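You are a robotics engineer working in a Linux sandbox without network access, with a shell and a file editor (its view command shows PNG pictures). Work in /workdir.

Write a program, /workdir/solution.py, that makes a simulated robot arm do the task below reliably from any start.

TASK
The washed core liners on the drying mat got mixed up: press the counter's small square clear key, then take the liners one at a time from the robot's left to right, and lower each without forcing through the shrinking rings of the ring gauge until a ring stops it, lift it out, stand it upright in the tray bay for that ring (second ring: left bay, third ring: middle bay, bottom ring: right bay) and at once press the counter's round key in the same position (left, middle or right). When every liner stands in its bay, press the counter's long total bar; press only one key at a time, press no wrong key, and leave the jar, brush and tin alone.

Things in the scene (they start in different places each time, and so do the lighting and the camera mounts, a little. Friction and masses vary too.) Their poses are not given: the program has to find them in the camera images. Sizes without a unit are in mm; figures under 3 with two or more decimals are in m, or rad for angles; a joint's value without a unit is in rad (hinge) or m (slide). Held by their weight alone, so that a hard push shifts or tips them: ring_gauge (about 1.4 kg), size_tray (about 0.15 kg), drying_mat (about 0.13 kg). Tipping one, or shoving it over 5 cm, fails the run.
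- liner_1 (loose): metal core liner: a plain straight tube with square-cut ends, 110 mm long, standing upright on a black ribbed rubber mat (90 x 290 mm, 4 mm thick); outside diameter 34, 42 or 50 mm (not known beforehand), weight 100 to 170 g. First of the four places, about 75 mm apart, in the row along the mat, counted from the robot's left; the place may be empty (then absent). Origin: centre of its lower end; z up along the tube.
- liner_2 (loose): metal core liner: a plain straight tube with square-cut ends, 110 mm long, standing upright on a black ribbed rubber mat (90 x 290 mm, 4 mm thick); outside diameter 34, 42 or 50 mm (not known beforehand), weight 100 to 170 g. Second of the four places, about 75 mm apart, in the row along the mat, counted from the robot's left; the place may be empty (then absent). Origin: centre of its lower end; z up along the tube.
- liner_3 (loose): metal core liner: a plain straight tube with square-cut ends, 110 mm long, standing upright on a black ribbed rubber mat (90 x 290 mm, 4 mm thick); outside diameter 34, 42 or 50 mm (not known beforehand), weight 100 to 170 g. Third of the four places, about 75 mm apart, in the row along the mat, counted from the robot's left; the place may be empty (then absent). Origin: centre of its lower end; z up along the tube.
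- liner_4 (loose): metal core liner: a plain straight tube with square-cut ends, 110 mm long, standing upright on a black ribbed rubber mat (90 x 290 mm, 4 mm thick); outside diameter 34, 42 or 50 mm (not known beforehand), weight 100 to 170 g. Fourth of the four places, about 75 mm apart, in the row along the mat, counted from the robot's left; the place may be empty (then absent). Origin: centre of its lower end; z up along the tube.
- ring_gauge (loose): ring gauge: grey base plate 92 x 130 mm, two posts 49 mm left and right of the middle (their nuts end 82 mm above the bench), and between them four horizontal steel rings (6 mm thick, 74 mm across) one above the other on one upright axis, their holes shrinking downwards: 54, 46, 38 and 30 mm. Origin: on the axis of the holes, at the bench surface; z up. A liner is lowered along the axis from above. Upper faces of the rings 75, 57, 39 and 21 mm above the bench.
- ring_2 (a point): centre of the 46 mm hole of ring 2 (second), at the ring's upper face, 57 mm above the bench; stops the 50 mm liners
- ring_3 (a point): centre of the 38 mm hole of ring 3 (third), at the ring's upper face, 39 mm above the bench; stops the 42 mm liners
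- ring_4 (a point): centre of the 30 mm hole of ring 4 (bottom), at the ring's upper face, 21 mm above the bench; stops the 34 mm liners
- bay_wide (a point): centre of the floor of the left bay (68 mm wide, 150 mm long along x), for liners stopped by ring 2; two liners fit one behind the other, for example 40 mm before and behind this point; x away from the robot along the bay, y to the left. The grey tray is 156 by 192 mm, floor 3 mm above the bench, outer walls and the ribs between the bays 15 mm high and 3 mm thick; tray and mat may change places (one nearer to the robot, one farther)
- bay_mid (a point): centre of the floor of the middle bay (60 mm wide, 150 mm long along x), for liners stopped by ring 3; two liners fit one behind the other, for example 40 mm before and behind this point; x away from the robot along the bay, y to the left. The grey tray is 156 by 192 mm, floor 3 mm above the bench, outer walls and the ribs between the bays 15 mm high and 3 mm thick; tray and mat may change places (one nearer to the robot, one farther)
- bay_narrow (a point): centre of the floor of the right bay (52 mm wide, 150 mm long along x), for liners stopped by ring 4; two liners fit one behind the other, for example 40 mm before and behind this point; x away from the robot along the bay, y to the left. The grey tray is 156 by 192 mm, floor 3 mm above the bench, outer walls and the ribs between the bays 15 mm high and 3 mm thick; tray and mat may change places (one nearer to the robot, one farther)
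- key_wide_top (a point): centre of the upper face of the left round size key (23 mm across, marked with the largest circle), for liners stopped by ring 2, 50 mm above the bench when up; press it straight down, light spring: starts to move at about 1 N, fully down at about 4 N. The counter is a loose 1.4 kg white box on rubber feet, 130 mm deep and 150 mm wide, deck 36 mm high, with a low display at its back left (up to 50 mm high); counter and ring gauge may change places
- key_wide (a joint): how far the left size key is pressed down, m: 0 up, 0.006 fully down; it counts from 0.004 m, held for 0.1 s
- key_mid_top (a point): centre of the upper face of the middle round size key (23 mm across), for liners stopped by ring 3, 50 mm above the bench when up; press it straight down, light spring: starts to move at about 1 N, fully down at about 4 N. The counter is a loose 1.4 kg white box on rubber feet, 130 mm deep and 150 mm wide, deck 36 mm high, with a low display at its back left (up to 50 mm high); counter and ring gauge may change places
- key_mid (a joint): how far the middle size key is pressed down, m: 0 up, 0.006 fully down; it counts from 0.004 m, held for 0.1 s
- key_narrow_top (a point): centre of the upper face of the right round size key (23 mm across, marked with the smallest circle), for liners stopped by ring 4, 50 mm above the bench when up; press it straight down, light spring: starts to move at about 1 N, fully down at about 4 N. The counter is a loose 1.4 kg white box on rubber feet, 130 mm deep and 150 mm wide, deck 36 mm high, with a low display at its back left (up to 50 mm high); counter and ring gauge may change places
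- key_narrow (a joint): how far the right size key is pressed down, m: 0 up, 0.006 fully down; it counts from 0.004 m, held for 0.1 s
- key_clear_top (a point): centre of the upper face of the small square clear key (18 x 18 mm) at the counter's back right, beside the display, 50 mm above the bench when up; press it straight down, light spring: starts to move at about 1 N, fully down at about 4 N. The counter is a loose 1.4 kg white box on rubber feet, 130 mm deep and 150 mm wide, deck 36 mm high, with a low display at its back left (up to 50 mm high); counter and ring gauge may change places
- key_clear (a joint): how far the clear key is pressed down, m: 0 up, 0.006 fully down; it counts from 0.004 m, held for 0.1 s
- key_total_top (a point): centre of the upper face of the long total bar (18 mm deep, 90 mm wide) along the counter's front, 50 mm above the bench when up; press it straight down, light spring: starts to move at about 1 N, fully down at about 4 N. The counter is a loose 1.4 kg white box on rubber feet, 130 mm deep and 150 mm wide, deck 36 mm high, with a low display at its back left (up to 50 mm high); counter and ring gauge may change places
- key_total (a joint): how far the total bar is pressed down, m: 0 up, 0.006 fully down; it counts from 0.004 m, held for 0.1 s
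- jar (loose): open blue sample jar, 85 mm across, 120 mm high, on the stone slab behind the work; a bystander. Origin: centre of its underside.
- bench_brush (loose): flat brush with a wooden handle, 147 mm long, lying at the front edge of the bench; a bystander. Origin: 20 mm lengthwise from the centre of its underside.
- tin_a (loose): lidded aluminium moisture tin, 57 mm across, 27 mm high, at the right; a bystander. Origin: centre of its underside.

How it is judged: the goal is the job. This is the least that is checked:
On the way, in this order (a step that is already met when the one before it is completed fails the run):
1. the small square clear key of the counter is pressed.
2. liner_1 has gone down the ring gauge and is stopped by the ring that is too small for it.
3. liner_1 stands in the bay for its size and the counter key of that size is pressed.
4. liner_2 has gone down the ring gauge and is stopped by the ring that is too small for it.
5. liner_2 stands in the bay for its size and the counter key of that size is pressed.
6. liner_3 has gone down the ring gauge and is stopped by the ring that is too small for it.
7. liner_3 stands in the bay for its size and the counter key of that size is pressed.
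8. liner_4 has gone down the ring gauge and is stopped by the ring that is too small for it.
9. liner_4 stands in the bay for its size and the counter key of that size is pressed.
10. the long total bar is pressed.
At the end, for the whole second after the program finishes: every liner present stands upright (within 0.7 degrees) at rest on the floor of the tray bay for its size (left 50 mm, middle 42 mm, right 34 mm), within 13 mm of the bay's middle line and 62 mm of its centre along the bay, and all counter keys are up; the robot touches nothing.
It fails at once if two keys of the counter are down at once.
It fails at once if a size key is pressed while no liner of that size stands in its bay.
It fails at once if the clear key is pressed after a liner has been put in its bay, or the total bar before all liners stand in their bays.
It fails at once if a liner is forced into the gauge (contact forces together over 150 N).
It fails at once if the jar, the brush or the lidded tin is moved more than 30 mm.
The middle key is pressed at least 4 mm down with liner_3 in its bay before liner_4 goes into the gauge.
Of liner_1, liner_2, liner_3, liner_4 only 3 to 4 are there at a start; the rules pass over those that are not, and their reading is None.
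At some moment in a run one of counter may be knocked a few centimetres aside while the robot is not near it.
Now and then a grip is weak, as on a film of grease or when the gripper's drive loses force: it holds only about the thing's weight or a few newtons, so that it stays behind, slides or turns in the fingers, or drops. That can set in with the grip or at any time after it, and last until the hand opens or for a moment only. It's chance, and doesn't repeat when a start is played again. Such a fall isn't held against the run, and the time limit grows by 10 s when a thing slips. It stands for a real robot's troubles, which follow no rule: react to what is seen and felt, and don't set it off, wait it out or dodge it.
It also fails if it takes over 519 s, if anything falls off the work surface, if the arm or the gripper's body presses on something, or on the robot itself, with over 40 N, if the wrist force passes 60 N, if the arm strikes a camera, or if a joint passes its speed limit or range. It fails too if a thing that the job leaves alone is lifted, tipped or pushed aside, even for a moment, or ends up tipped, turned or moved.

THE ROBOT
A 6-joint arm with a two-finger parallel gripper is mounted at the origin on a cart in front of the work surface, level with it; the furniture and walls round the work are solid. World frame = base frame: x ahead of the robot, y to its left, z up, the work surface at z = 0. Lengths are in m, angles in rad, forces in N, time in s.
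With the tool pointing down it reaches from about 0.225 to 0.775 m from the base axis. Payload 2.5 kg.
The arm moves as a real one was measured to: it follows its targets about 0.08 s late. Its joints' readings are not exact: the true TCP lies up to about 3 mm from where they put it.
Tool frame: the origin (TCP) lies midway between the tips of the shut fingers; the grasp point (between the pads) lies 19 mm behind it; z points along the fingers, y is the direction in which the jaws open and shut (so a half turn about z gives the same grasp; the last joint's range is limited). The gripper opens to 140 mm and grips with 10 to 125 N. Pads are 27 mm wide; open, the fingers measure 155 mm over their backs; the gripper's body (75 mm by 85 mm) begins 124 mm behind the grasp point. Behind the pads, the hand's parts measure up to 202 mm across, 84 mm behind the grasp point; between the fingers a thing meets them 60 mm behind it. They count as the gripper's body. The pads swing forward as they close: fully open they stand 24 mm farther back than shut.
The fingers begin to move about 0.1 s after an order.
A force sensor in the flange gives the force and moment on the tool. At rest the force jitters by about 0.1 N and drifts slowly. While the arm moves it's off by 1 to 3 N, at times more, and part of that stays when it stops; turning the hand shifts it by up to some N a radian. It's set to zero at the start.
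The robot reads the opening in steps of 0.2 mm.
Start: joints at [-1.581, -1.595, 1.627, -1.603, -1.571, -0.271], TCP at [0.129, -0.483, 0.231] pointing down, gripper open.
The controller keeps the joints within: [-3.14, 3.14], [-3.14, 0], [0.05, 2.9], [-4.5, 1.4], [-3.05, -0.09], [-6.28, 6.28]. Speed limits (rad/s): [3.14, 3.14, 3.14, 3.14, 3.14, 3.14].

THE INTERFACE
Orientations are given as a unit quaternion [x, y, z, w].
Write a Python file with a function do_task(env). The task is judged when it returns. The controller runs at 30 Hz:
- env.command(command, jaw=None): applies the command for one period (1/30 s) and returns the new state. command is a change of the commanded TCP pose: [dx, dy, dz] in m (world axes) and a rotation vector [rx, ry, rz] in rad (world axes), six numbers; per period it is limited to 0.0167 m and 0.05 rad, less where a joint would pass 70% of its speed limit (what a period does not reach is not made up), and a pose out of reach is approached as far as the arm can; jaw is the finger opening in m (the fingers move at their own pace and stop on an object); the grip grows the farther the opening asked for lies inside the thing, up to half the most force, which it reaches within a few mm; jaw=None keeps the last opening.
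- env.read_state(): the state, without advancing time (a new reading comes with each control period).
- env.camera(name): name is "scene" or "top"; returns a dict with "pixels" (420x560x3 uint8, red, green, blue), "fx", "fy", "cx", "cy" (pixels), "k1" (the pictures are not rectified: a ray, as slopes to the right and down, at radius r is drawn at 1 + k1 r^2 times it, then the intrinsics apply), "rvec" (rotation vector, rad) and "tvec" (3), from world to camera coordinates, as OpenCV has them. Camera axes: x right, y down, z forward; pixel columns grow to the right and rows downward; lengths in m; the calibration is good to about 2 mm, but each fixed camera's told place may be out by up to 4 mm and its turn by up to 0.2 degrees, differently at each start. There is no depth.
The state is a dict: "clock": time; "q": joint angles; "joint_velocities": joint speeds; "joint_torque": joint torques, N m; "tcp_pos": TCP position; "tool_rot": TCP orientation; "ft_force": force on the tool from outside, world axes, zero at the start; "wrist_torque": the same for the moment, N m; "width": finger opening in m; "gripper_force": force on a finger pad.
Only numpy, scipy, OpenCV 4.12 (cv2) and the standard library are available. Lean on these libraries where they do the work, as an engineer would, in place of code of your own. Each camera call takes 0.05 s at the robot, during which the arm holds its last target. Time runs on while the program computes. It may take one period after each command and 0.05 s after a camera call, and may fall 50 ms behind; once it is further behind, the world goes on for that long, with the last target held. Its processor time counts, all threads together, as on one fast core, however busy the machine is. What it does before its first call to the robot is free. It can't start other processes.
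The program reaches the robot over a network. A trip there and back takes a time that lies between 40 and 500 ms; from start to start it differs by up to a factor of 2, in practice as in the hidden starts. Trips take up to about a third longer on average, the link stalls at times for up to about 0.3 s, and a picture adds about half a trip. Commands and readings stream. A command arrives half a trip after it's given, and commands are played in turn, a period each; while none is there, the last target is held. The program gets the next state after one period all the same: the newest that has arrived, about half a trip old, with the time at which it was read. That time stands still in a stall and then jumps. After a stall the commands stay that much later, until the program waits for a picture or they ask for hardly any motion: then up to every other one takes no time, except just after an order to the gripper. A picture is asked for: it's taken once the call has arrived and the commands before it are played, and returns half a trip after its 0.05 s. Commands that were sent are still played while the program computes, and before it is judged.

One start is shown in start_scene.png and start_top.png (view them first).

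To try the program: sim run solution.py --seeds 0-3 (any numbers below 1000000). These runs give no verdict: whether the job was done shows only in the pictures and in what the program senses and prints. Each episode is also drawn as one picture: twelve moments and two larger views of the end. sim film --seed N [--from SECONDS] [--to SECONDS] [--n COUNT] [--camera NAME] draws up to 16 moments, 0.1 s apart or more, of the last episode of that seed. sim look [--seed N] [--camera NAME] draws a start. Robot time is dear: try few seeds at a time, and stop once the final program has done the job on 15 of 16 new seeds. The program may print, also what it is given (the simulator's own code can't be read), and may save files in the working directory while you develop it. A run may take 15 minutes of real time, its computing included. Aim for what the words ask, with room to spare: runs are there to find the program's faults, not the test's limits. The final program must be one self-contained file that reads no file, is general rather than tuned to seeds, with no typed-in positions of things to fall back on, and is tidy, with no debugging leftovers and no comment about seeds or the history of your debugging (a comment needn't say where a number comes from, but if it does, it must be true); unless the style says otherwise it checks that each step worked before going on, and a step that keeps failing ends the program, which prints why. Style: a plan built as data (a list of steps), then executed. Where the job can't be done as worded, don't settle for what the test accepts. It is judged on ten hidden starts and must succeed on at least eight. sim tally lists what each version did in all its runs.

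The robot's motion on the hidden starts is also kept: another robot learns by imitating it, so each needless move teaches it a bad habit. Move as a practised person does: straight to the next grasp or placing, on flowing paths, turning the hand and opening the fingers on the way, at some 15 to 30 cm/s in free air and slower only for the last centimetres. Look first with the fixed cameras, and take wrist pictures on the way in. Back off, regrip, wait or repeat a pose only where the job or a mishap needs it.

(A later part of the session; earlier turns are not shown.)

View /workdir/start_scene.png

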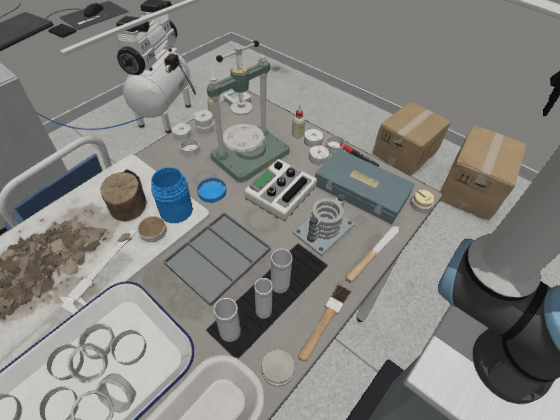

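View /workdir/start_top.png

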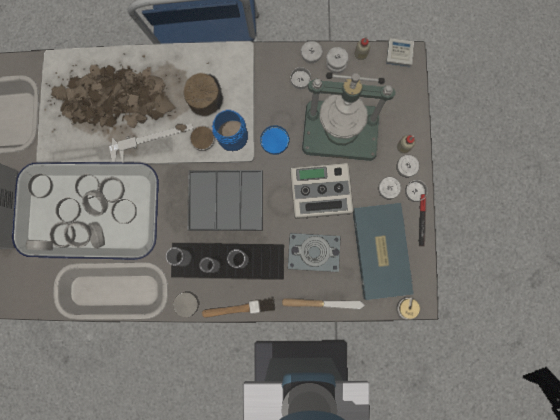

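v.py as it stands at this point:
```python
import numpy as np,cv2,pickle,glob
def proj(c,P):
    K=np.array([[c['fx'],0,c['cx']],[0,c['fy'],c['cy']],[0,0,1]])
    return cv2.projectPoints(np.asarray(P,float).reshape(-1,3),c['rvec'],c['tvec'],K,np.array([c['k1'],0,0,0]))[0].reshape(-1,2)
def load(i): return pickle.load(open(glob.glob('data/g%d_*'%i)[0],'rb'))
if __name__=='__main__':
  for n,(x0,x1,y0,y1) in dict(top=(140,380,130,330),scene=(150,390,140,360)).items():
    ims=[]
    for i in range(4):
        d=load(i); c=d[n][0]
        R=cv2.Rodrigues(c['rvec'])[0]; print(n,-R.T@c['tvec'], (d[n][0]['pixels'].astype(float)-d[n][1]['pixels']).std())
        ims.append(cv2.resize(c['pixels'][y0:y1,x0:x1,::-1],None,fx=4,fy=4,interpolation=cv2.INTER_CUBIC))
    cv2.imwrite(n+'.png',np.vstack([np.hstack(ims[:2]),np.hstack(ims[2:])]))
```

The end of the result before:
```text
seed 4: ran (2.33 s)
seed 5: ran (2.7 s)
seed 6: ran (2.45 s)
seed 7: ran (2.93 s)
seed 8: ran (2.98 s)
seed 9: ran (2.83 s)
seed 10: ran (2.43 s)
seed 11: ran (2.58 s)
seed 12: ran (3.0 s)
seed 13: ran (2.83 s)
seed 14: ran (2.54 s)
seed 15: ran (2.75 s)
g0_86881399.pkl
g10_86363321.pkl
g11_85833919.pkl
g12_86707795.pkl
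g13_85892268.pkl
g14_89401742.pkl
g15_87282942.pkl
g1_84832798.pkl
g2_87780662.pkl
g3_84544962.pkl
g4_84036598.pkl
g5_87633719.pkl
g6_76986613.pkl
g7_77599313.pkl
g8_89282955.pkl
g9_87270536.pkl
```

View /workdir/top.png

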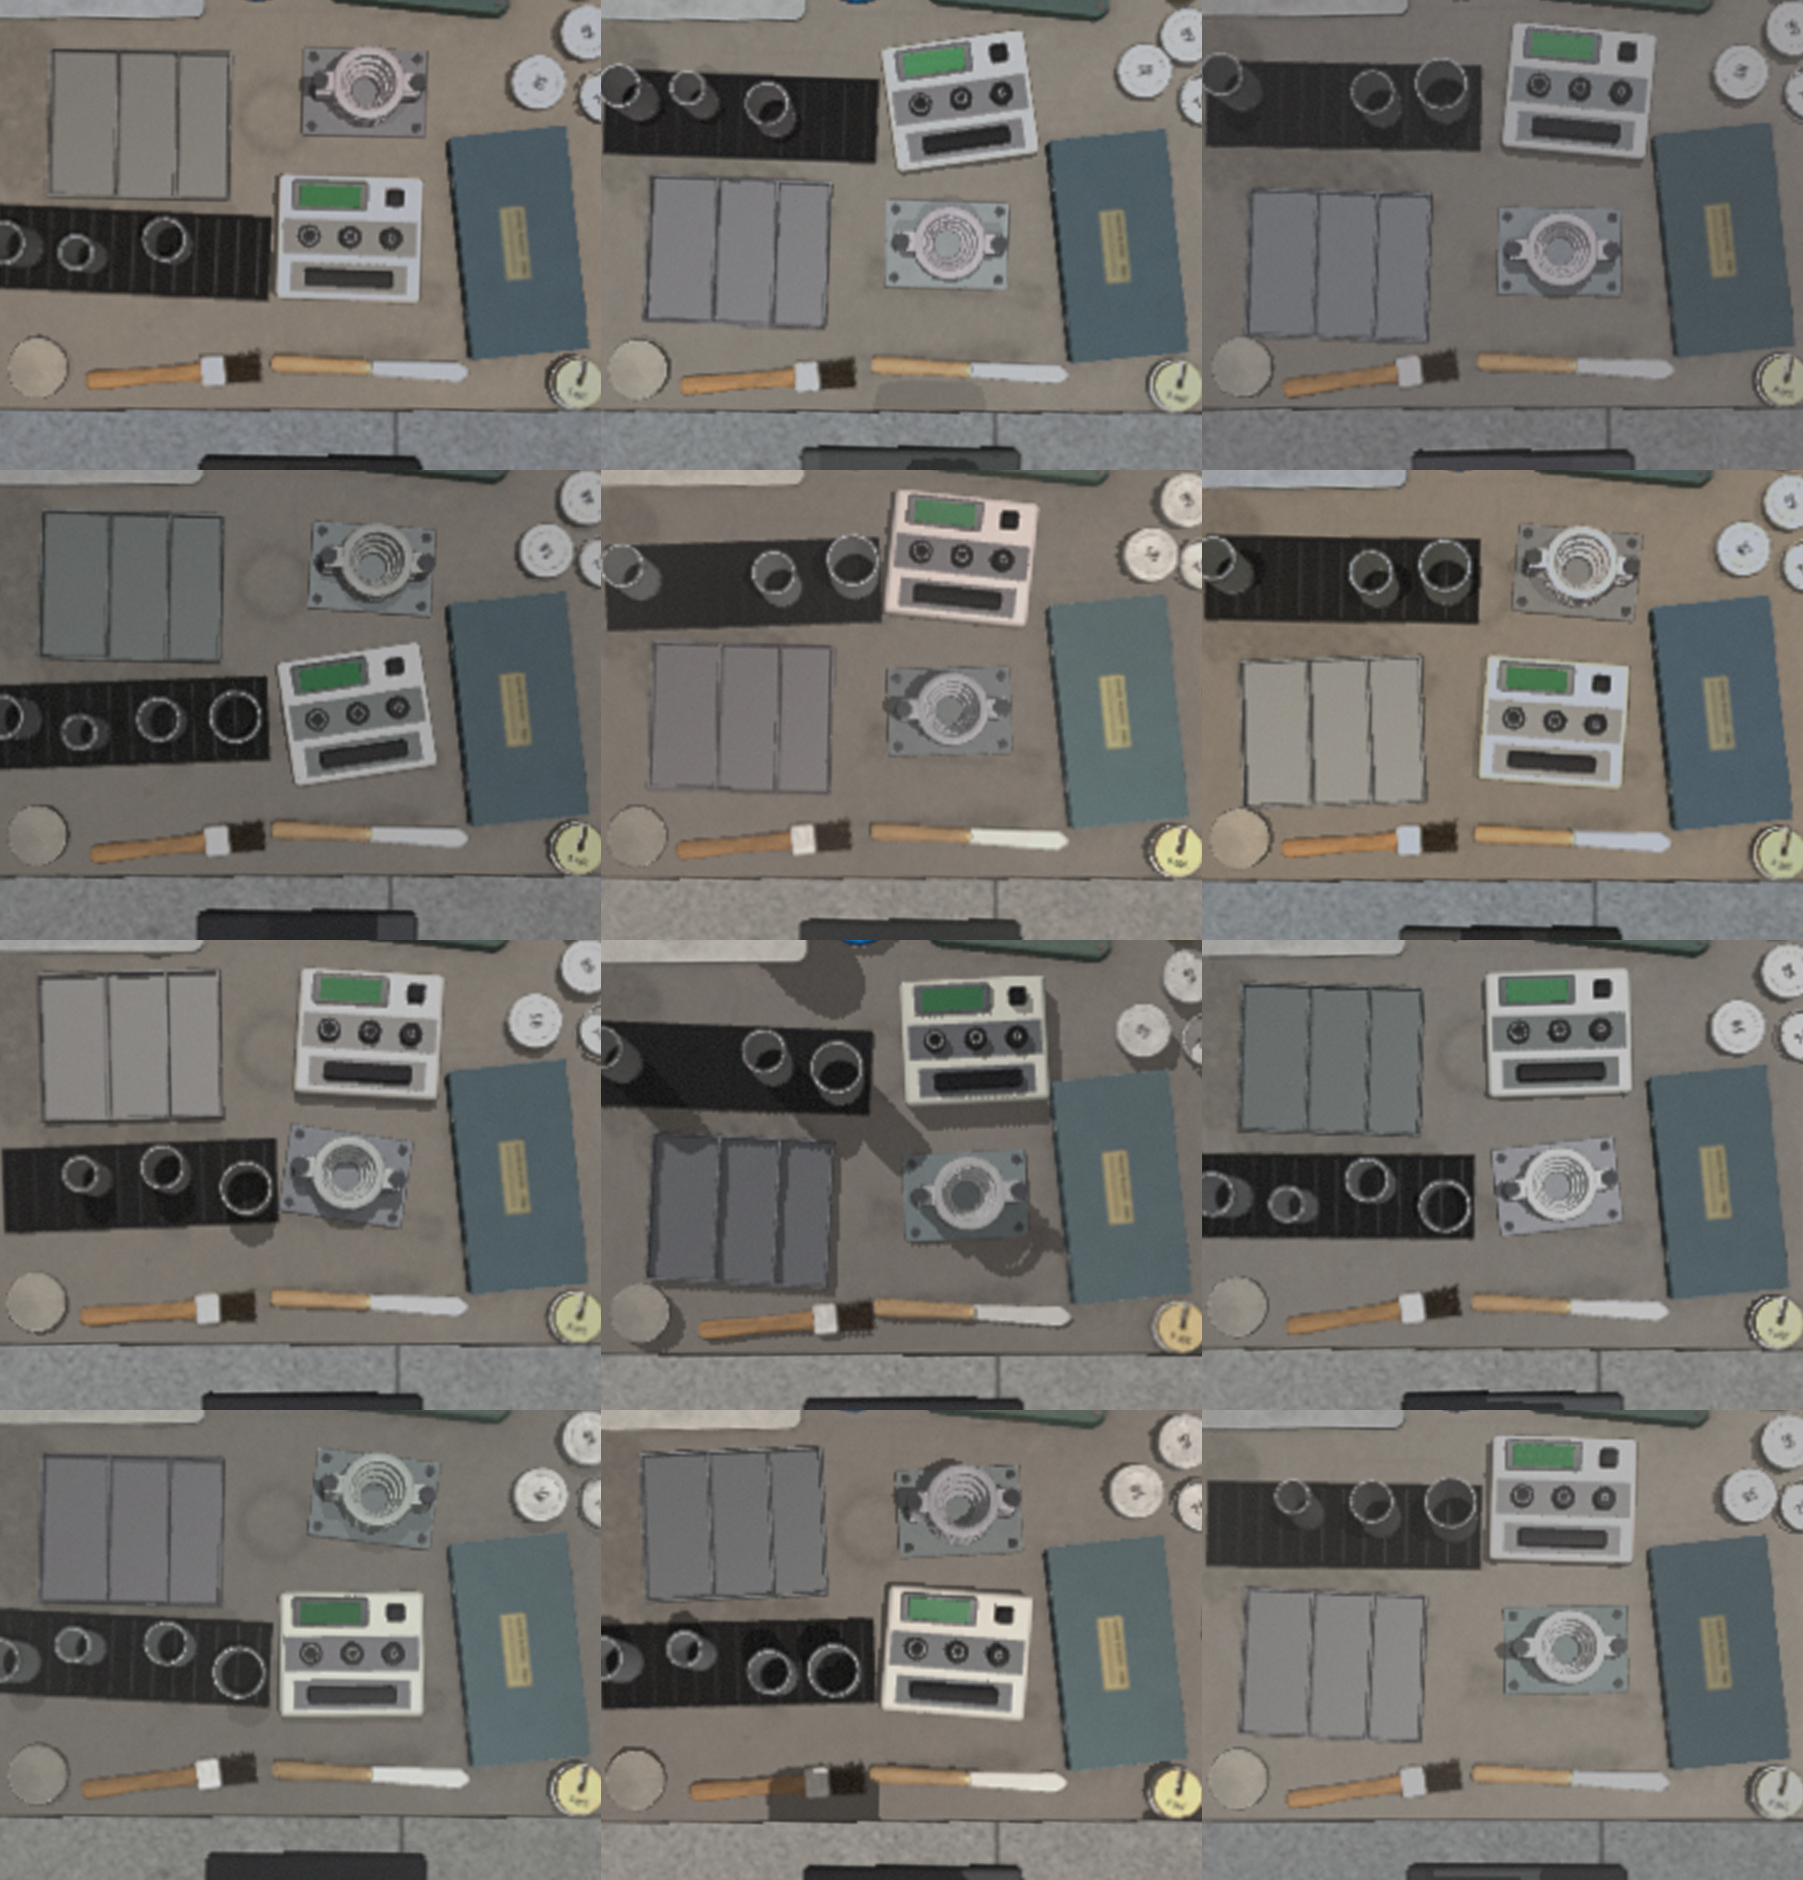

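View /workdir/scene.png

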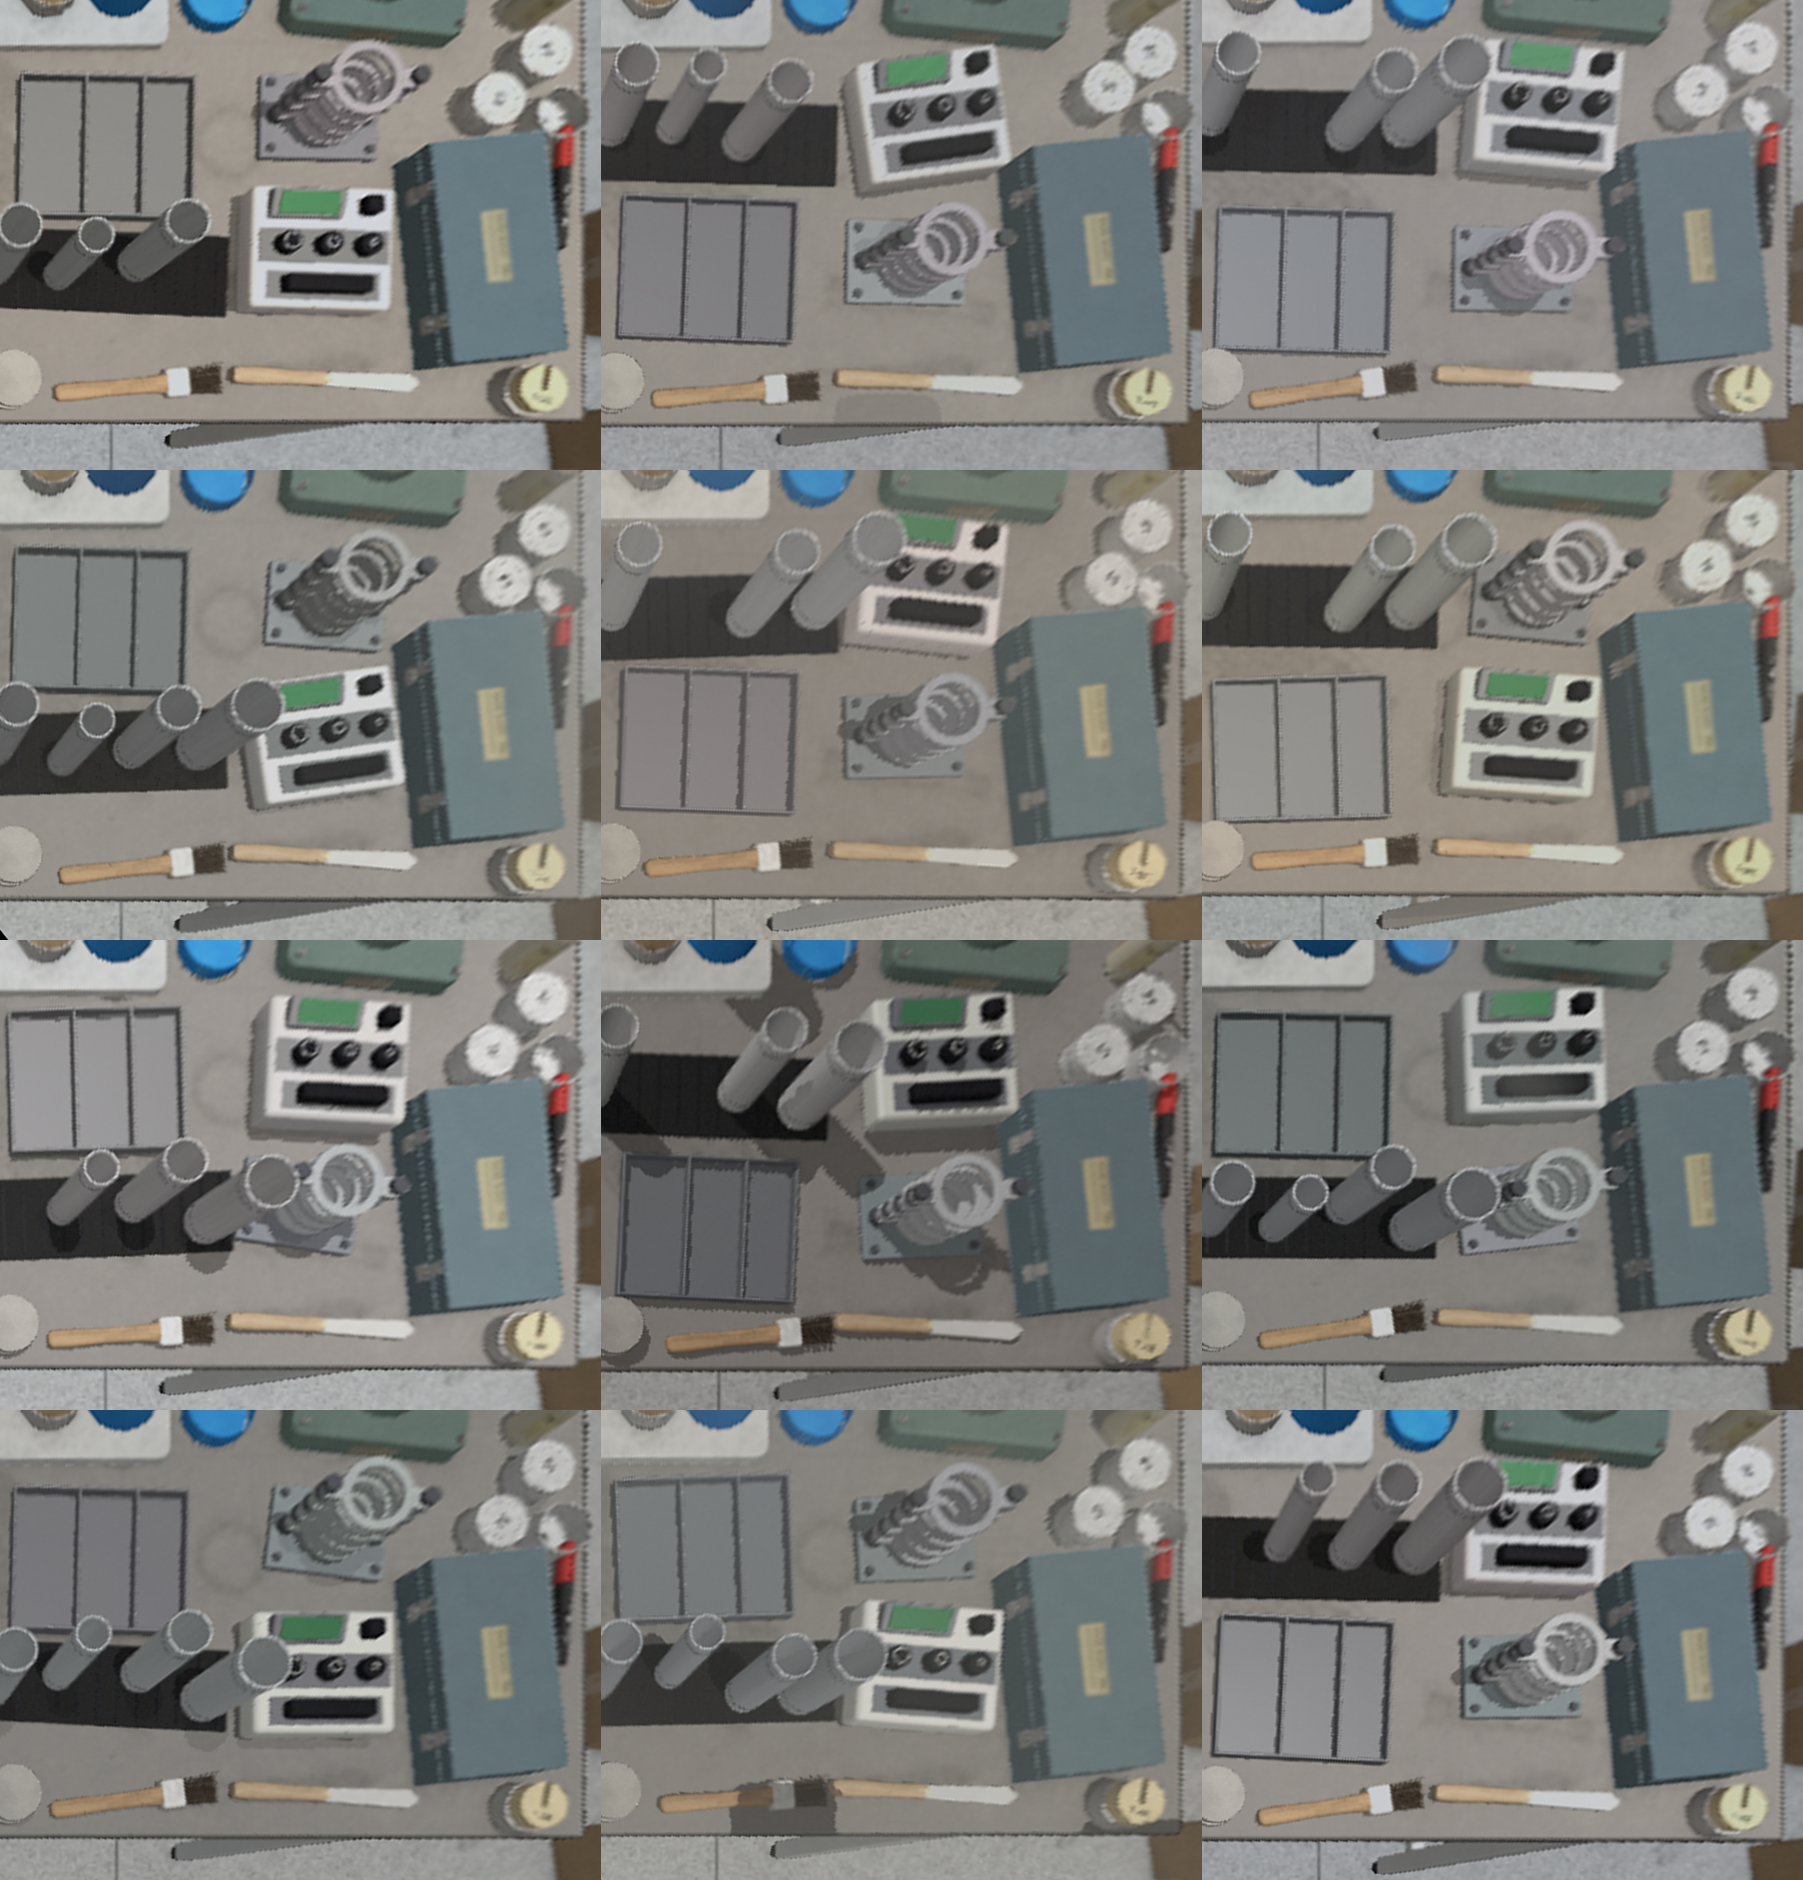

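```bash
cd /workdir; cat > vis.py <<'E'
import cv2
import numpy as np
from scipy import ndimage, optimize
from scipy.spatial.transform import Rotation

cv2.setNumThreads(1)
MM = 1e-3
LINER_LENGTH = 110 * MM
MAT_TOP = 4 * MM
DIAMETERS = (50 * MM, 42 * MM, 34 * MM)

def turn(points, yaw):
    """Points (.., 2 or 3) turned about the vertical."""
    c, s = np.cos(yaw), np.sin(yaw)
    out = np.array(points, float)
    out[..., :2] = out[..., :2] @ np.array([[c, s], [-s, c]])
    return out

def placed(points, pose):
    out = turn(points, pose[2])
    out[..., :2] += pose[:2]
    return out

class View:
    def __init__(self, shot, shift=(0, 0, 0)):
        self.rgb = shot["pixels"].astype(np.float32)
        self.grey = self.rgb.mean(axis=2)
        self.focal = np.array([shot["fx"], shot["fy"]])
        self.centre = np.array([shot["cx"], shot["cy"]])
        self.k1 = shot["k1"]
        self.rot = Rotation.from_rotvec(np.ravel(shot["rvec"])).as_matrix()
        self.eye = -self.rot.T @ np.ravel(shot["tvec"]) + shift
    def project(self, points):
        p = (points - self.eye) @ self.rot.T
        ray = p[..., :2] / p[..., 2:]
        return ray * (1 + self.k1 * (ray ** 2).sum(-1, keepdims=True)) * self.focal + self.centre
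    def sample(self, points, image=None):
        uv = self.project(points).astype(np.float32)
        return cv2.remap(self.grey if image is None else image, uv, None, cv2.INTER_CUBIC, borderMode=cv2.BORDER_REPLICATE)

def plane(box, z, step):
    x, y = np.meshgrid(np.arange(box[0], box[1], step), np.arange(box[2], box[3], step), indexing="ij")
    return np.stack([x, y, np.full_like(x, z)], -1)

def arc(centre, bright, dark, z, angles):
    n = np.c_[np.cos(angles), np.sin(angles), np.zeros(len(angles))]
    return (np.r_[centre, z * 1.0] + np.stack([bright * n, dark * n])) * MM

def circle(centre, bright, dark, z, count):
    return arc(centre, bright, dark, z, np.linspace(0, 2 * np.pi, count, endpoint=False))

def line(a, b, z, bright, dark):
    a, b = np.array(a, float), np.array(b, float)
    length = np.linalg.norm(b - a)
    p = np.linspace(np.r_[a, z], np.r_[b, z], int(length / 3) + 2)
    n = np.array([a[1] - b[1], b[0] - a[0], 0]) / length
    return np.stack([p + bright * n, p + dark * n]) * MM

def rectangle(centre, size, z, bright, dark):
    c = np.array(centre) + np.array([[1, 1], [1, -1], [-1, -1], [-1, 1]]) * size / 2
    return join(line(c[i - 1], c[i], z, bright, dark) for i in range(4))

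def join(parts):
    return np.concatenate(list(parts), axis=1)

def rim_model(d, z=114):
    r = d / MM / 2 - 0.9
    return join([circle((0, 0), r, r + 3, z, 48), circle((0, 0), r, r - 3, z, 48)])

FREE = np.radians(np.r_[-65:66:5, 115:246:5])
GAUGE = join([arc((0, 0), 35.3, 38.7, 75, FREE), circle((0, 0), 28.7, 25.3, 75, 64),
              circle((0, 49), 10, 6, 82, 12), circle((0, -49), 10, 6, 82, 12)])
def tray_model(z=9):
    ys=(94.5, 23.5, -39.5, -94.5)
    L=[((-72, y), (72, y)) for y in ys]+[((x,-90),(x,90)) for x in (-76.5,76.5)]
    return join(line(a,b,z,s,0) for a,b in L for s in (-5,5))
TRAY=tray_model()
COUNTER = join([circle((0, y), 13.5, 9.8, 50, 20) for y in (-42, 0, 42)] +
               [rectangle((-42, 0), (18, 90), 50, 2, -2), rectangle((41, -44), (18, 18), 50, 2, -2)])
MAT = rectangle((0, 0), (90, 290), 3, 3, -3)

def contrast(view, pairs, scale=12.0):
    bright, dark = view.sample(pairs)
    d = (bright - dark) / scale
    return float(np.mean(d / np.sqrt(1 + np.abs(d))))

def score_map(view, model, box, yaws, step=2 * MM):
    grid = plane(box, np.median(model[..., 2]), step)
    image = view.sample(grid)
    detail = np.tanh((image - cv2.GaussianBlur(image, (0, 0), 2.5)) / 8)
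    half = int(np.linalg.norm(model[..., :2], axis=-1).max() / step) + 2
    bins = (np.arange(-half, half + 2) - 0.5) * step
    maps = []
    for yaw in yaws:
        bright, dark = (np.histogram2d(p[:, 0], p[:, 1], [bins, bins])[0] for p in turn(model, yaw))
        kernel = cv2.GaussianBlur(bright - dark, (0, 0), 0.6) / (2 * model.shape[1])
        maps.append(cv2.filter2D(detail, -1, kernel.astype(np.float32), borderType=cv2.BORDER_CONSTANT))
    return grid, np.array(maps)

def search(view, model, box, yaws):
    grid, maps = score_map(view, model, box, yaws)
    k, i, j = np.unravel_index(maps.argmax(), maps.shape)
    return np.r_[grid[i, j, :2], yaws[k]], maps.max()

def climb(score, start, steps):
    start, steps = np.array(start, float), np.array(steps, float)
    n = len(start)
    best = optimize.minimize(lambda u: -score(start + u * steps), np.zeros(n), method="Nelder-Mead",
                             options=dict(initial_simplex=np.r_[np.zeros((1, n)), np.eye(n)], xatol=0.03, fatol=1e-2))
    return start + best.x * steps, -best.fun

def refine(views, model, pose):
    return climb(lambda p: np.mean([contrast(v, placed(model, p)) for v in views]), pose, (MM, MM, 0.02))
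BOX=(0.25,0.76,-0.35,0.45)
E
cat > t1.py <<'E'
from vis import *
from v import load
import time
np.set_printoptions(precision=1,suppress=True,linewidth=200)
Y=np.radians(np.arange(-15,16,3.))
av={}
for i in range(16):
    d=load(i); T=View(d['top'][0]); S=View(d['scene'][0])
    t=time.process_time()
    print('--',i)
    for n,m in dict(g=GAUGE,c=COUNTER,t=TRAY,m=MAT).items():
        p,s=search(T,m,BOX,Y); p,s2=refine([T],m,p)
        b=(p[0]-.04,p[0]+.04,p[1]-.04,p[1]+.04)
        q,s3=search(S,m,BOX,[p[2]]); q,s4=refine([S],m,q)
        print(n,p*[1e3,1e3,57.3],'%.2f %.2f'%(s,s2),(q-p)*[1e3,1e3,57.3],'%.2f %.2f'%(s3,s4))
        z=np.median(m[...,2])
        for k,V,pp in (('T',T,p),('S',S,q)):
            av.setdefault(n+k,[]).append(V.sample(placed(plane((-.1,.1,-.1,.1),z,.0005),pp),V.rgb))
    print(time.process_time()-t)
ims=[np.hstack([np.mean(av[n+k],0)[::-1,::-1,::-1] for n in 'gct']) for k in 'TS']
cv2.imwrite('top.png',np.vstack(ims))
E
python3 t1.py
```

View /workdir/top.png

```text
-- 0
g [641.4 -34.9   5.5] 0.48 1.34 [-7.7  0.7  1.9] 0.52 1.28
c [471.1 -24.7   6.1] 0.42 2.06 [-10.   7.   0.] 0.33 1.63
t [470.8 194.8  -3.1] 0.53 1.28 [-8.1  2.5  0.3] 0.65 1.57
m [624.3 206.8   1. ] 0.68 1.96 [-7.8 -0.6  0. ] 0.58 1.56
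1.1668004570000001
-- 1
g [622.9 -48.7  -0.9] 0.42 1.30 [ 1.6  3.6 -0.6] 0.48 1.30
c [478.7 -28.5  -3.7] 0.60 2.28 [-0.7  5.6  0.9] 0.36 1.66
t [605.3 194.7   0.5] 0.57 1.42 [1.3 6.  0. ] 0.71 1.91
m [456.6 192.   -1.9] 0.77 2.31 [ 1.6  3.6 -0. ] 0.65 1.86
1.083987401
-- 2
g [483.6 -30.6  -1.4] 0.44 1.20 [-7.2  7.3  0.6] 0.47 1.23
c [635.7 -40.1   7.8] 0.32 1.94 [-10.8  12.3   0.7] 0.32 1.69
t [463.8 194.2  -1.7] 0.51 1.35 [-7.3 10.8 -0.7] 0.49 1.34
m [620.7 204.   -2.6] 0.74 1.97 [-7.5  4.6  0.1] 0.59 1.71
1.133213092
-- 3
g [479.6 -29.   -3.2] 0.44 1.15 [ 3.7 -2.3 -6.5] 0.49 1.31
c [616.9 -30.6  -6.5] 0.45 2.03 [0.6 2.4 0.7] 0.34 1.53
t [606.5 202.9   2.4] 0.46 1.08 [ 3.8 -0.6  0.3] 0.67 1.71
m [462.9 212.1  -0.4] 0.78 2.06 [ 3.6 -3.  -0. ] 0.56 1.68
1.1422895750000004
-- 4
g [638.7 -38.5  -1.1] 0.50 1.55 [5.3 0.1 0.9] 0.55 1.61
c [484.5 -21.1  -2.1] 0.58 2.25 [1.7 7.4 0.8] 0.42 2.05
t [603.8 197.2  -1.1] 0.59 1.42 [ 4.2  3.3 -0. ] 0.69 2.12
m [470.5 199.   -2.7] 0.73 2.12 [3.4 6.5 0.4] 0.69 2.08
1.0120895800000005
-- 5
g [478.3 -19.   -0.7] 0.40 1.20 [ 4.1 -2.5  3.2] 0.48 1.20
c [625.  -31.1   7.8] 0.52 2.27 [0.5 5.9 0.7] 0.35 1.51
t [470.3 199.9  -2.5] 0.59 1.36 [1.  1.2 0.3] 0.71 2.09
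m [613.4 198.8  -2. ] 0.71 2.31 [ 2.2 -0.8  0.3] 0.74 2.08
1.0658968409999998
-- 6
g [470.9 -30.1  -0.9] 0.46 1.20 [3.  1.4 4. ] 0.52 1.29
c [635.6 -49.   -5.5] 0.47 1.87 [2.  2.8 0.4] 0.33 1.44
t [455.6 201.1  -1.9] 0.46 1.13 [2.4 4.3 0.2] 0.74 2.03
m [625.1 197.8  -0.9] 0.69 1.85 [ 1.8  1.2 -0.2] 0.67 1.97
1.1239957569999994
-- 7
g [631.1 -46.9  -4.4] 0.47 1.44 [-5.5  2.2  2.1] 0.48 1.48
c [477.8 -29.    8.6] 0.46 1.99 [-8.6 10.2 -0.1] 0.36 1.85
t [610.9 205.5  -1.2] 0.54 1.35 [-4.9  3.6 -0.3] 0.67 1.94
m [469.  206.9   2. ] 0.69 2.10 [-4.3 -0.2 -0.2] 0.60 1.76
1.1495530900000013
-- 8
g [482.2 -21.5   1.4] 0.44 1.11 [-0.9  0.3  1.3] 0.49 1.06
c [638.4 -31.9  -6.4] 0.45 2.13 [-40.7  14.9   0.3] 0.31 0.90
t [474.6 197.4  -1.3] 0.43 0.95 [-1.3  2.3 -0.7] 0.66 1.67
m [615.7 194.9   1.9] 0.62 1.80 [-0.4  1.5 -0.2] 0.61 1.63
1.061511051
-- 9
g [628.7 -49.9  -6.1] 0.48 1.58 [4.9 0.8 2.1] 0.54 1.52
c [470.4 -24.   -4.3] 0.66 2.42 [1.7 7.1 0.3] 0.39 1.76
t [460.5 205.8   1.6] 0.49 1.41 [3.  3.7 0. ] 0.74 2.03
m [621.8 197.7  -0.8] 0.75 2.14 [ 3.6  0.4 -0.2] 0.66 1.82
1.117117326999999
-- 10
g [487.8 -19.   -7.9] 0.52 1.52 [-6.9  1.2  4.1] 0.50 1.51
c [632.4 -41.3  -3.4] 0.52 2.26 [-10.5   7.9   0.2] 0.36 1.70
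t [622.4 206.8   1.3] 0.56 1.72 [-6.7  3.8  0.2] 0.64 2.04
m [478.1 198.    2.3] 0.84 2.25 [-8.5  1.8  0.2] 0.67 2.03
1.2096555570000014
-- 11
g [467.4 -38.1   2.5] 0.45 1.19 [ 3.1  1.1 -0.9] 0.40 1.04
c [625.8 -46.5   2.8] 0.32 1.77 [0.4 3.7 0.5] 0.30 1.36
t [447.4 196.1  -2.8] 0.37 0.85 [ 5.  -1.9  0.1] 0.47 1.17
m [601.9 205.3  -2.1] 0.70 1.93 [1.6 1.2 0.2] 0.60 1.62
1.0542815599999997
-- 12
g [477.1 -28.2   6.2] 0.40 1.32 [-0.7 -3.3 -0.7] 0.56 1.28
c [633.6 -28.6   1.7] 0.43 2.18 [-0.6 -1.9  0.1] 0.29 1.37
t [608.8 208.9  -1.5] 0.46 1.31 [-1.2 -1.   0.2] 0.75 2.08
m [466.5 204.   -0.3] 0.85 2.24 [-1.7 -3.1  0.2] 0.64 1.93
0.9994566639999984
-- 13
g [641.8 -47.9  -7.6] 0.50 1.37 [-4.  -0.3  1.5] 0.53 1.51
c [477.5 -22.8  -0. ] 0.41 2.02 [-6.   1.7  1. ] 0.29 1.59
t [607.9 206.5  -1.4] 0.53 1.27 [-4.4  2.5  0.1] 0.59 1.62
m [474.5 205.9  -2.9] 0.79 1.92 [-4.4  0.4 -0. ] 0.60 1.72
1.1056091190000004
-- 14
g [629.9 -31.5   3. ] 0.48 1.33 [ 1.7 -1.3  0.3] 0.46 1.16
c [479.9 -27.2  -4.6] 0.37 2.14 [0.5 0.3 0.1] 0.31 1.49
t [614.2 204.7   2.2] 0.41 0.89 [ 2.3  1.1 -0.1] 0.66 1.49
m [469.6 202.7   1.3] 0.61 2.09 [ 2.3 -2.3  0.1] 0.59 1.59
1.168170577999998
-- 15
g [484. -37.   0.] 0.46 1.29 [-2.7 -1.9  2.7] 0.55 1.46
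c [637.5 -32.4  -2.1] 0.56 2.12 [-6.8  3.3  0.1] 0.36 1.70
t [467.5 207.1  -2.6] 0.52 1.20 [-2.3 -0.5 -0.1] 0.75 2.41
m [615.4 197.1  -0.5] 0.77 2.15 [-2.6 -3.2 -0.7] 0.64 2.07
1.0374523300000007
[ WARN:0@18.847] global loadsave.cpp:1063 imwrite_ Unsupported depth image for selected encoder is fallbacked to CV_8U.
```

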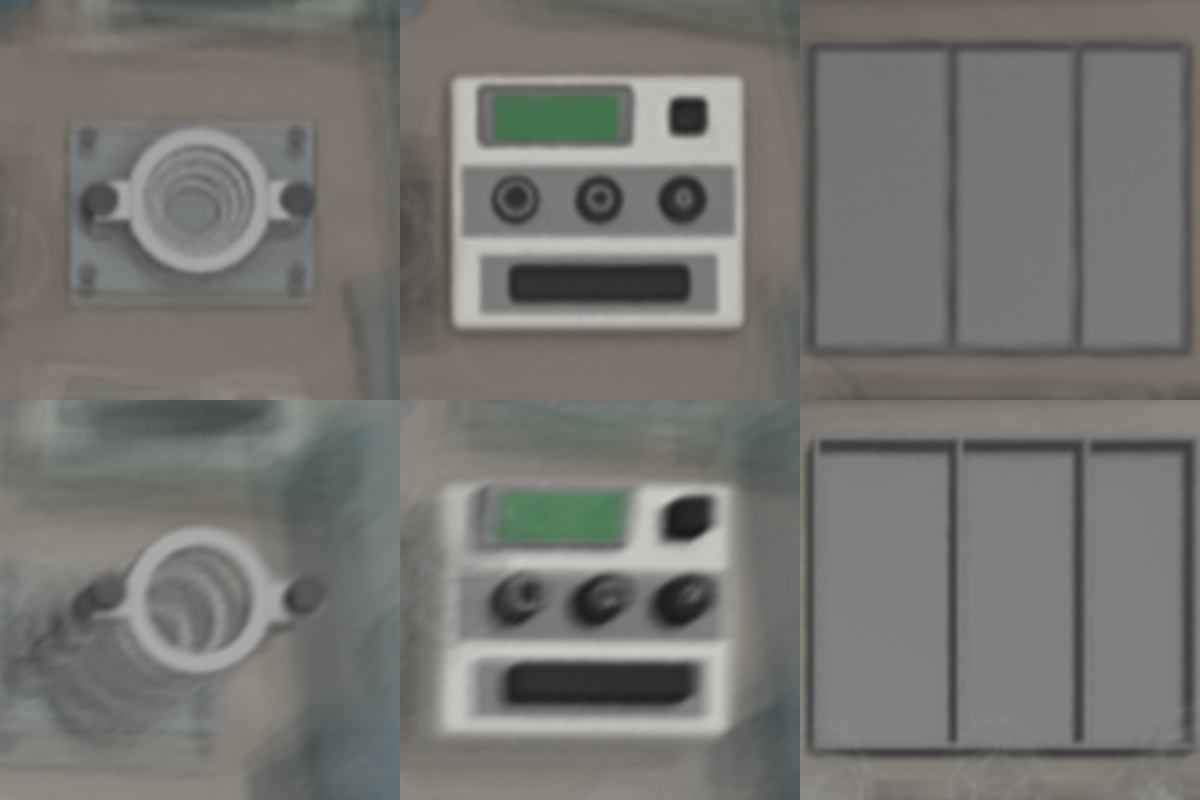

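```bash
cd /workdir; cat > t2.py <<'E'
from vis import *
from v import load
import time
np.set_printoptions(precision=1,suppress=True,linewidth=200)
Y=np.radians(np.arange(-15,16,3.))
def counter_model(view,pose):
    keys=join([circle((0, y), 13.3, 9.7, 50, 20) for y in (-42, 0, 42)] +
               [rectangle((-42, 0), (18, 90), 50, 2, -2), rectangle((41.5, -44), (18, 18), 50, 2, -2)])
    w=placed(keys,pose)
    facing=((w[0]-w[1])*(view.eye-w[0])).sum(-1)>0
    keys[:,facing,2]=37*MM
    return keys
for i in range(16):
    d=load(i); T=View(d['top'][0]); S=View(d['scene'][0])
    m,_=refine([T],MAT,search(T,MAT,BOX,Y)[0])
    box=(m[0]-.06,m[0]+.06,m[1]-.16,m[1]+.16)
    maps=[]
    for D in DIAMETERS:
        grid,mp=score_map(T,rim_model(D),(box[0]-.03,box[1]+.03,box[2]-.03,box[3]+.03),[0]); maps.append(mp[0])
    maps=np.array(maps); obs=[]
    print('--',i)
    for _ in range(5):
        k,a,b=np.unravel_index(maps.argmax(),maps.shape); s=maps.max(); p=grid[a,b,:2]
        maps[:,np.linalg.norm(grid[...,:2]-p,axis=-1)<.04]=-1
        M=rim_model(DIAMETERS[k])
        p,s2=climb(lambda u:contrast(T,M+np.r_[u,0]),p,(MM,MM))
        q,s3=search(S,M,(p[0]-.04,p[0]+.04,p[1]-.04,p[1]+.04),[0])
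        q,s4=climb(lambda u:contrast(S,M+np.r_[u,0]),q[:2],(MM,MM))
        print(DIAMETERS[k],p*1e3,'%.2f %.2f'%(s,s2),(q-p)*1e3,'%.2f %.2f'%(s3,s4))
        if s2>.8: obs.append((p,q,.114))
    q,_=refine([S],MAT,m+np.r_[obs[0][1]-obs[0][0],0]); obs.append((m[:2],q[:2],.003))
    g,_=refine([T],GAUGE,search(T,GAUGE,BOX,Y)[0]); q,_=refine([S],GAUGE,g+np.r_[obs[0][1]-obs[0][0],0]); obs.append((g[:2],q[:2],.075))
    c=search(T,COUNTER,BOX,Y)[0]; c,s=refine([T],counter_model(T,c),c); q,s2=refine([S],counter_model(S,c),c+np.r_[obs[0][1]-obs[0][0],0]); obs.append((c[:2],q[:2],.05))
    z=np.array([o[2] for o in obs]); PT=np.c_[[o[0] for o in obs],z]; PS=np.c_[[o[1] for o in obs],z]
    def moved(V,P,e):
        ray=Rotation.from_rotvec(e[3:]*np.radians(.1)).apply(P-V.eye); eye=V.eye+e[:3]*2*MM
        return (eye+ray*((P[:,2]-eye[2])/ray[:,2])[:,None])[:,:2]
    f=lambda e:np.r_[(moved(T,PT,e[:6])-moved(S,PS,e[6:])).ravel()/(.6*MM),e]
    r=optimize.least_squares(f,np.zeros(12),loss='soft_l1')
    print('res',r.fun[:-12]*.6,'e',r.x,'%.2f %.2f'%(s,s2))
E
python3 t2.py
```

```text
-- 0
0.05 [630.7  97.7] 0.44 1.99 [-6.5 -1.1] 0.45 1.17
0.042 [623.3 316.2] 0.42 1.64 [-6.4 -1.2] 0.44 1.57
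0.034 [613.  246.9] 0.41 1.79 [-6.2 -1.5] 0.43 1.52
0.042 [621.6 177.3] 0.39 1.85 [-6.2 -1.3] 0.44 1.25
0.05 [583.3 331. ] 0.14 0.35 [-4.   4.3] 0.12 0.26
res [-0.3  0.3  0.  -0.2 -0.3  0.4 -0.4  0.3  0.9 -0.4  0.7 -1.1  0.   0.2] e [-0.4 -0.3 -0.3 -0.1  1.5 -0.2  0.4  0.3 -0.  -0.6 -0.9  0.4] 2.04 2.15
-- 1
0.05 [458.4  77.7] 0.51 1.90 [2.1 3.6] 0.46 1.37
0.042 [457.6 154.6] 0.39 1.81 [1.7 3.6] 0.50 1.82
0.034 [470.9 226.3] 0.37 1.46 [1.5 3.7] 0.43 1.84
0.042 [478.7  23.1] 0.19 0.54 [-31.   -0.9] 0.14 0.58
0.042 [518.   18.3] 0.18 0.51 [ 20.  -20.3] 0.12 0.25
res [-0.5 -0.1 -0.1 -0.1  0.1 -0.2  0.2  0.1  0.1 -0.   0.   0.2] e [ 0.3  0.6  0.1  0.5 -0.2  0.  -0.3 -0.6  0.  -0.  -0.  -0.2] 2.27 2.36
-- 2
0.042 [630.9 315.6] 0.51 1.71 [-7.   3.4] 0.32 1.25
0.05 [604.   88.2] 0.49 1.94 [-6.2  5.5] 0.34 1.04
0.034 [622.8 248.8] 0.44 1.68 [-6.6  3.8] 0.38 1.29
0.042 [630.8 166.8] 0.44 1.72 [-6.9  4.5] 0.36 1.15
0.05 [587.6  44.4] 0.17 0.42 [ -6.2 -13.2] 0.16 0.48
res [ 0.3  0.1 -1.  -0.  -0.3  0.3 -0.3  0.2  0.7  0.   0.8 -0.8 -0.1 -0.1] e [-0.3  0.3 -0.5  0.3  1.  -0.2  0.3 -0.3  1.4 -1.5 -0.5  0.3] 2.03 2.39
-- 3
0.05 [474.7  99.3] 0.45 1.80 [ 4.  -2.6] 0.46 1.48
0.042 [468.8 174.9] 0.39 1.68 [ 3.6 -3.1] 0.42 1.53
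0.042 [461.2 319.2] 0.37 1.25 [ 3.5 -3.4] 0.44 1.82
0.034 [457.  248.6] 0.34 1.40 [ 3.9 -2.9] 0.38 1.81
0.042 [436.3  80.2] 0.12 0.38 [37.9 16.2] 0.18 0.51
res [-0.5  0.1 -0.   0.4  0.1  0.2 -0.3 -0.1 -0.  -0.2 -0.1  0.2  0.8 -0.8] e [ 0.8 -0.6 -0.8 -0.4 -0.5 -0.  -0.8  0.6  0.4 -0.4 -0.3 -0.1] 2.11 2.38
-- 4
0.042 [478.9 162.7] 0.45 1.81 [ 4.2 -0.1] 0.49 2.00
0.034 [466.3 248.6] 0.43 1.68 [3.5 0.3] 0.47 2.36
0.042 [476.  319.9] 0.41 1.55 [3.2 0.5] 0.47 2.15
0.042 [481.8  30. ] 0.18 0.47 [-13.1   3.4] 0.14 0.48
0.042 [443.6  23.5] 0.15 0.43 [25.   9.9] 0.19 0.48
res [-0.2  0.2  0.1  0.1  0.2  0.2  0.4 -6.2 -0.2 -0.  -0.2  0.1] e [ 0.3  0.   0.1  0.3 -0.3  0.7 -0.3 -0.  -0.9  0.2  0.4 -1.1] 2.25 2.67
-- 5
0.042 [629.2 304.9] 0.50 1.74 [ 3. -0.] 0.44 1.63
0.042 [611.5 161.3] 0.50 1.81 [ 4.3 -1.1] 0.39 1.28
0.034 [627.1 238.1] 0.40 1.65 [ 3.3 -0.5] 0.36 1.29
0.042 [647.   24.9] 0.20 0.55 [-21.7   1.1] 0.14 0.36
0.034 [568.8  18.8] 0.14 0.32 [-24.1  26.2] 0.12 0.51
res [ 0.1 -0.2 -0.6  0.2  0.1 -0.   1.2 -0.1 -0.1  0.  -0.3  0.1] e [ 0.3  0.   0.2 -0.  -0.2  0.8 -0.3 -0.  -0.8  0.7  0.2 -1.1] 2.28 2.30
-- 6
0.05 [630.9  89.6] 0.50 1.58 [3.3 0.6] 0.40 1.13
0.042 [622.5 156.1] 0.47 1.53 [3.3 1. ] 0.44 1.45
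0.042 [640.  303.6] 0.45 1.47 [3.3 1.5] 0.46 1.60
0.042 [581.2  66.1] 0.13 0.25 [ 15.1 -26.9] 0.17 0.49
0.05 [588.6 299.6] 0.12 0.18 [ -1.  -13.7] 0.08 0.21
res [-0.4  0.6 -0.3  0.1 -0.2 -0.2  1.1  0.  -0.3 -0.1  0.6 -0.3] e [ 0.6  0.1 -0.1  0.3 -0.2 -0.2 -0.6 -0.1 -0.3 -0.3 -0.  -0. ] 1.97 2.27
-- 7
0.05 [472.7  94.1] 0.51 1.96 [-3.9  1.8] 0.49 1.60
0.042 [472.7 321.5] 0.45 1.50 [-3.4  0.7] 0.45 2.13
0.042 [470.  168.7] 0.43 1.77 [-3.8  1.3] 0.52 1.94
0.034 [457.5 245.4] 0.40 1.51 [-3.4  1.5] 0.43 2.26
0.042 [506.5  29.1] 0.17 0.51 [-28.7   3.3] 0.11 0.46
res [-0.2 -0.1 -0.1 -0.  -0.1 -0.  -0.3 -0.4  0.2  1.3  0.3 -0.1  0.2  0.1] e [-0.2  0.1 -0.2 -0.1  0.5 -0.6  0.2 -0.1  0.8 -0.3 -0.9  0.6] 1.99 2.31
-- 8
0.042 [611.8 154.4] 0.42 1.67 [0.6 0.1] 0.42 1.17
0.05 [624.5  77.9] 0.42 1.71 [ 0.3 -0.2] 0.41 1.13
0.042 [619.1 302.1] 0.40 1.55 [0.4 0.5] 0.45 1.42
0.042 [670.6  15.1] 0.16 0.51 [-14.9 -23.2] 0.08 0.24
0.05 [632.5  15.7] 0.16 0.53 [ -5.7 -20.4] 0.10 0.19
res [-0.6  0.2 -0.4  0.3 -0.1  0.2  0.3 -0.9  0.2 -0.   0.6 -0.1] e [-0.   0.   0.   0.4  0.3 -0.4  0.  -0.  -0.9 -0.4 -0.1  0.4] 2.19 2.04
-- 9
0.042 [625.9 311.7] 0.53 1.84 [4.4 1. ] 0.45 1.72
0.05 [618.5  86.8] 0.46 1.95 [5.4 0.2] 0.47 1.35
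0.042 [612.1 158.4] 0.46 1.94 [5.1 0.5] 0.43 1.46
0.042 [579.5 106.1] 0.15 0.43 [ 40.8 -21.9] 0.19 0.46
0.034 [586.1 337.5] 0.12 0.31 [-19.9  -1.1] 0.19 0.51
res [ 0.1 -0.2 -0.7  0.3 -0.5  0.1  1.   0.3  0.1 -0.3  0.  -0.1] e [ 0.7  0.1 -0.   0.1 -0.4  0.1 -0.7 -0.1 -0.3 -0.   0.2 -0.4] 2.41 2.42
-- 10
0.05 [470.9  83.5] 0.48 2.01 [-7.6  0.7] 0.46 1.74
0.034 [484.2 244. ] 0.44 1.72 [-8.1  0.5] 0.47 2.24
0.042 [490.7 164.5] 0.43 1.80 [-7.6  0.6] 0.46 1.89
0.042 [481.5  30.7] 0.18 0.43 [ -5.  -15.8] 0.14 0.32
0.05 [561.7 186.6] 0.12 0.27 [29.2 13.5] 0.09 0.25
res [ 0.   0.4  0.2  0.2 -0.2  0.3  0.3 -1.1 -0.9  0.1  0.3 -0.3] e [-0.7 -0.2 -0.3  0.2  1.5  0.6  0.7  0.2  0.2 -0.4 -1.2 -0.3] 2.37 2.46
-- 11
0.05 [587.7  93.6] 0.52 1.94 [3.  0.8] 0.34 0.97
0.042 [603.2 164.1] 0.41 1.72 [2.6 1.8] 0.39 1.25
0.042 [607.1 323.3] 0.40 1.56 [2.1 1.3] 0.48 1.59
0.034 [598.8  40.5] 0.13 0.40 [-12.  -26.4] 0.14 0.36
0.05 [561.3 132. ] 0.12 0.31 [ 29.3 -37.5] 0.15 0.97
res [-0.6  0.4 -0.3 -0.5  0.1 -0.   0.7  0.  -0.7 -0.1  1.1  0.1] e [ 0.5  0.2 -0.1  0.2 -0.1  0.2 -0.5 -0.2 -0.1  0.1 -0.2 -0.4] 1.80 2.01
-- 12
0.05 [453.1  86.6] 0.46 1.93 [-0.2 -3.3] 0.52 1.90
0.042 [478.8 161.8] 0.43 1.83 [-0.7 -3. ] 0.45 1.93
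0.042 [465.  312.7] 0.43 1.58 [-1.1 -3.2] 0.45 2.21
0.034 [455.1 239.4] 0.38 1.50 [-0.7 -2.8] 0.41 2.23
0.042 [489.  110.1] 0.14 0.37 [-33.2 -23.2] 0.21 0.53
res [-0.5  0.1 -0.1 -0.   0.2  0.2 -0.1 -0.2  0.7  0.   0.2 -0.1 -0.2 -0.1] e [-0.  -0.4 -0.1 -0.5  0.3  0.3  0.   0.4 -0.2  0.3 -0.2 -0.3] 2.21 2.11
-- 13
0.05 [457.2  89.8] 0.48 1.90 [-3.2 -0.1] 0.47 1.57
0.042 [469.3 324.1] 0.43 1.43 [-3.8  0.2] 0.52 2.07
0.034 [484.1 250.8] 0.38 1.56 [-3.5  0.2] 0.48 1.92
0.042 [485.5 160.5] 0.36 1.68 [-3.4 -0.3] 0.50 1.78
0.042 [514.4  25.7] 0.19 0.57 [  0.8 -28.5] 0.13 0.38
res [-0.4 -0.1  0.2 -0.1 -0.2 -0.1 -0.2  0.2  0.6 -0.4  0.4  0.1 -0.2  0.4] e [-0.4  0.   0.1  0.2  0.8  0.   0.4 -0.  -0.4  0.2 -0.5  0.1] 2.01 2.35
-- 14
0.05 [458.3  96.1] 0.43 1.99 [ 2.6 -1.7] 0.40 1.14
0.042 [470.4 322.4] 0.42 1.59 [ 2.7 -1.9] 0.45 1.64
0.034 [479.2 240.6] 0.38 1.64 [ 2.6 -1.7] 0.43 1.65
0.042 [457.1 158.5] 0.38 1.71 [ 2.4 -1.3] 0.42 1.50
0.042 [517.9  20.8] 0.17 0.63 [ -0.2 -28.3] 0.10 0.37
res [-0.3  0.3 -0.1 -0.  -0.2 -0.  -0.  -0.2  0.1  0.6  0.  -0.1  0.4 -0.4] e [ 0.5 -0.3 -0.4 -0.4 -0.3 -0.4 -0.5  0.3  0.3 -0.3 -0.1  0.2] 2.15 2.09
-- 15
0.05 [622.2  80.4] 0.47 1.63 [-2.7 -3.2] 0.41 1.43
0.042 [622.9 157.1] 0.46 1.62 [-2.2 -3.4] 0.44 1.49
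0.034 [627.8 233.7] 0.40 1.41 [-1.6 -3.8] 0.39 1.27
0.042 [665.6  17.7] 0.17 0.51 [-10.2 -31.2] 0.10 0.40
0.034 [573.8  34.9] 0.17 0.34 [-23.2  15.1] 0.16 0.58
res [-0.   0.3 -0.2  0.2 -0.5  0.3  0.3  0.  -0.  -0.2  0.5 -0.6] e [ 0.  -0.6 -0.6 -0.4  0.4 -0.8 -0.   0.6  0.2 -0.8 -0.3  1. ] 2.22 2.29
```

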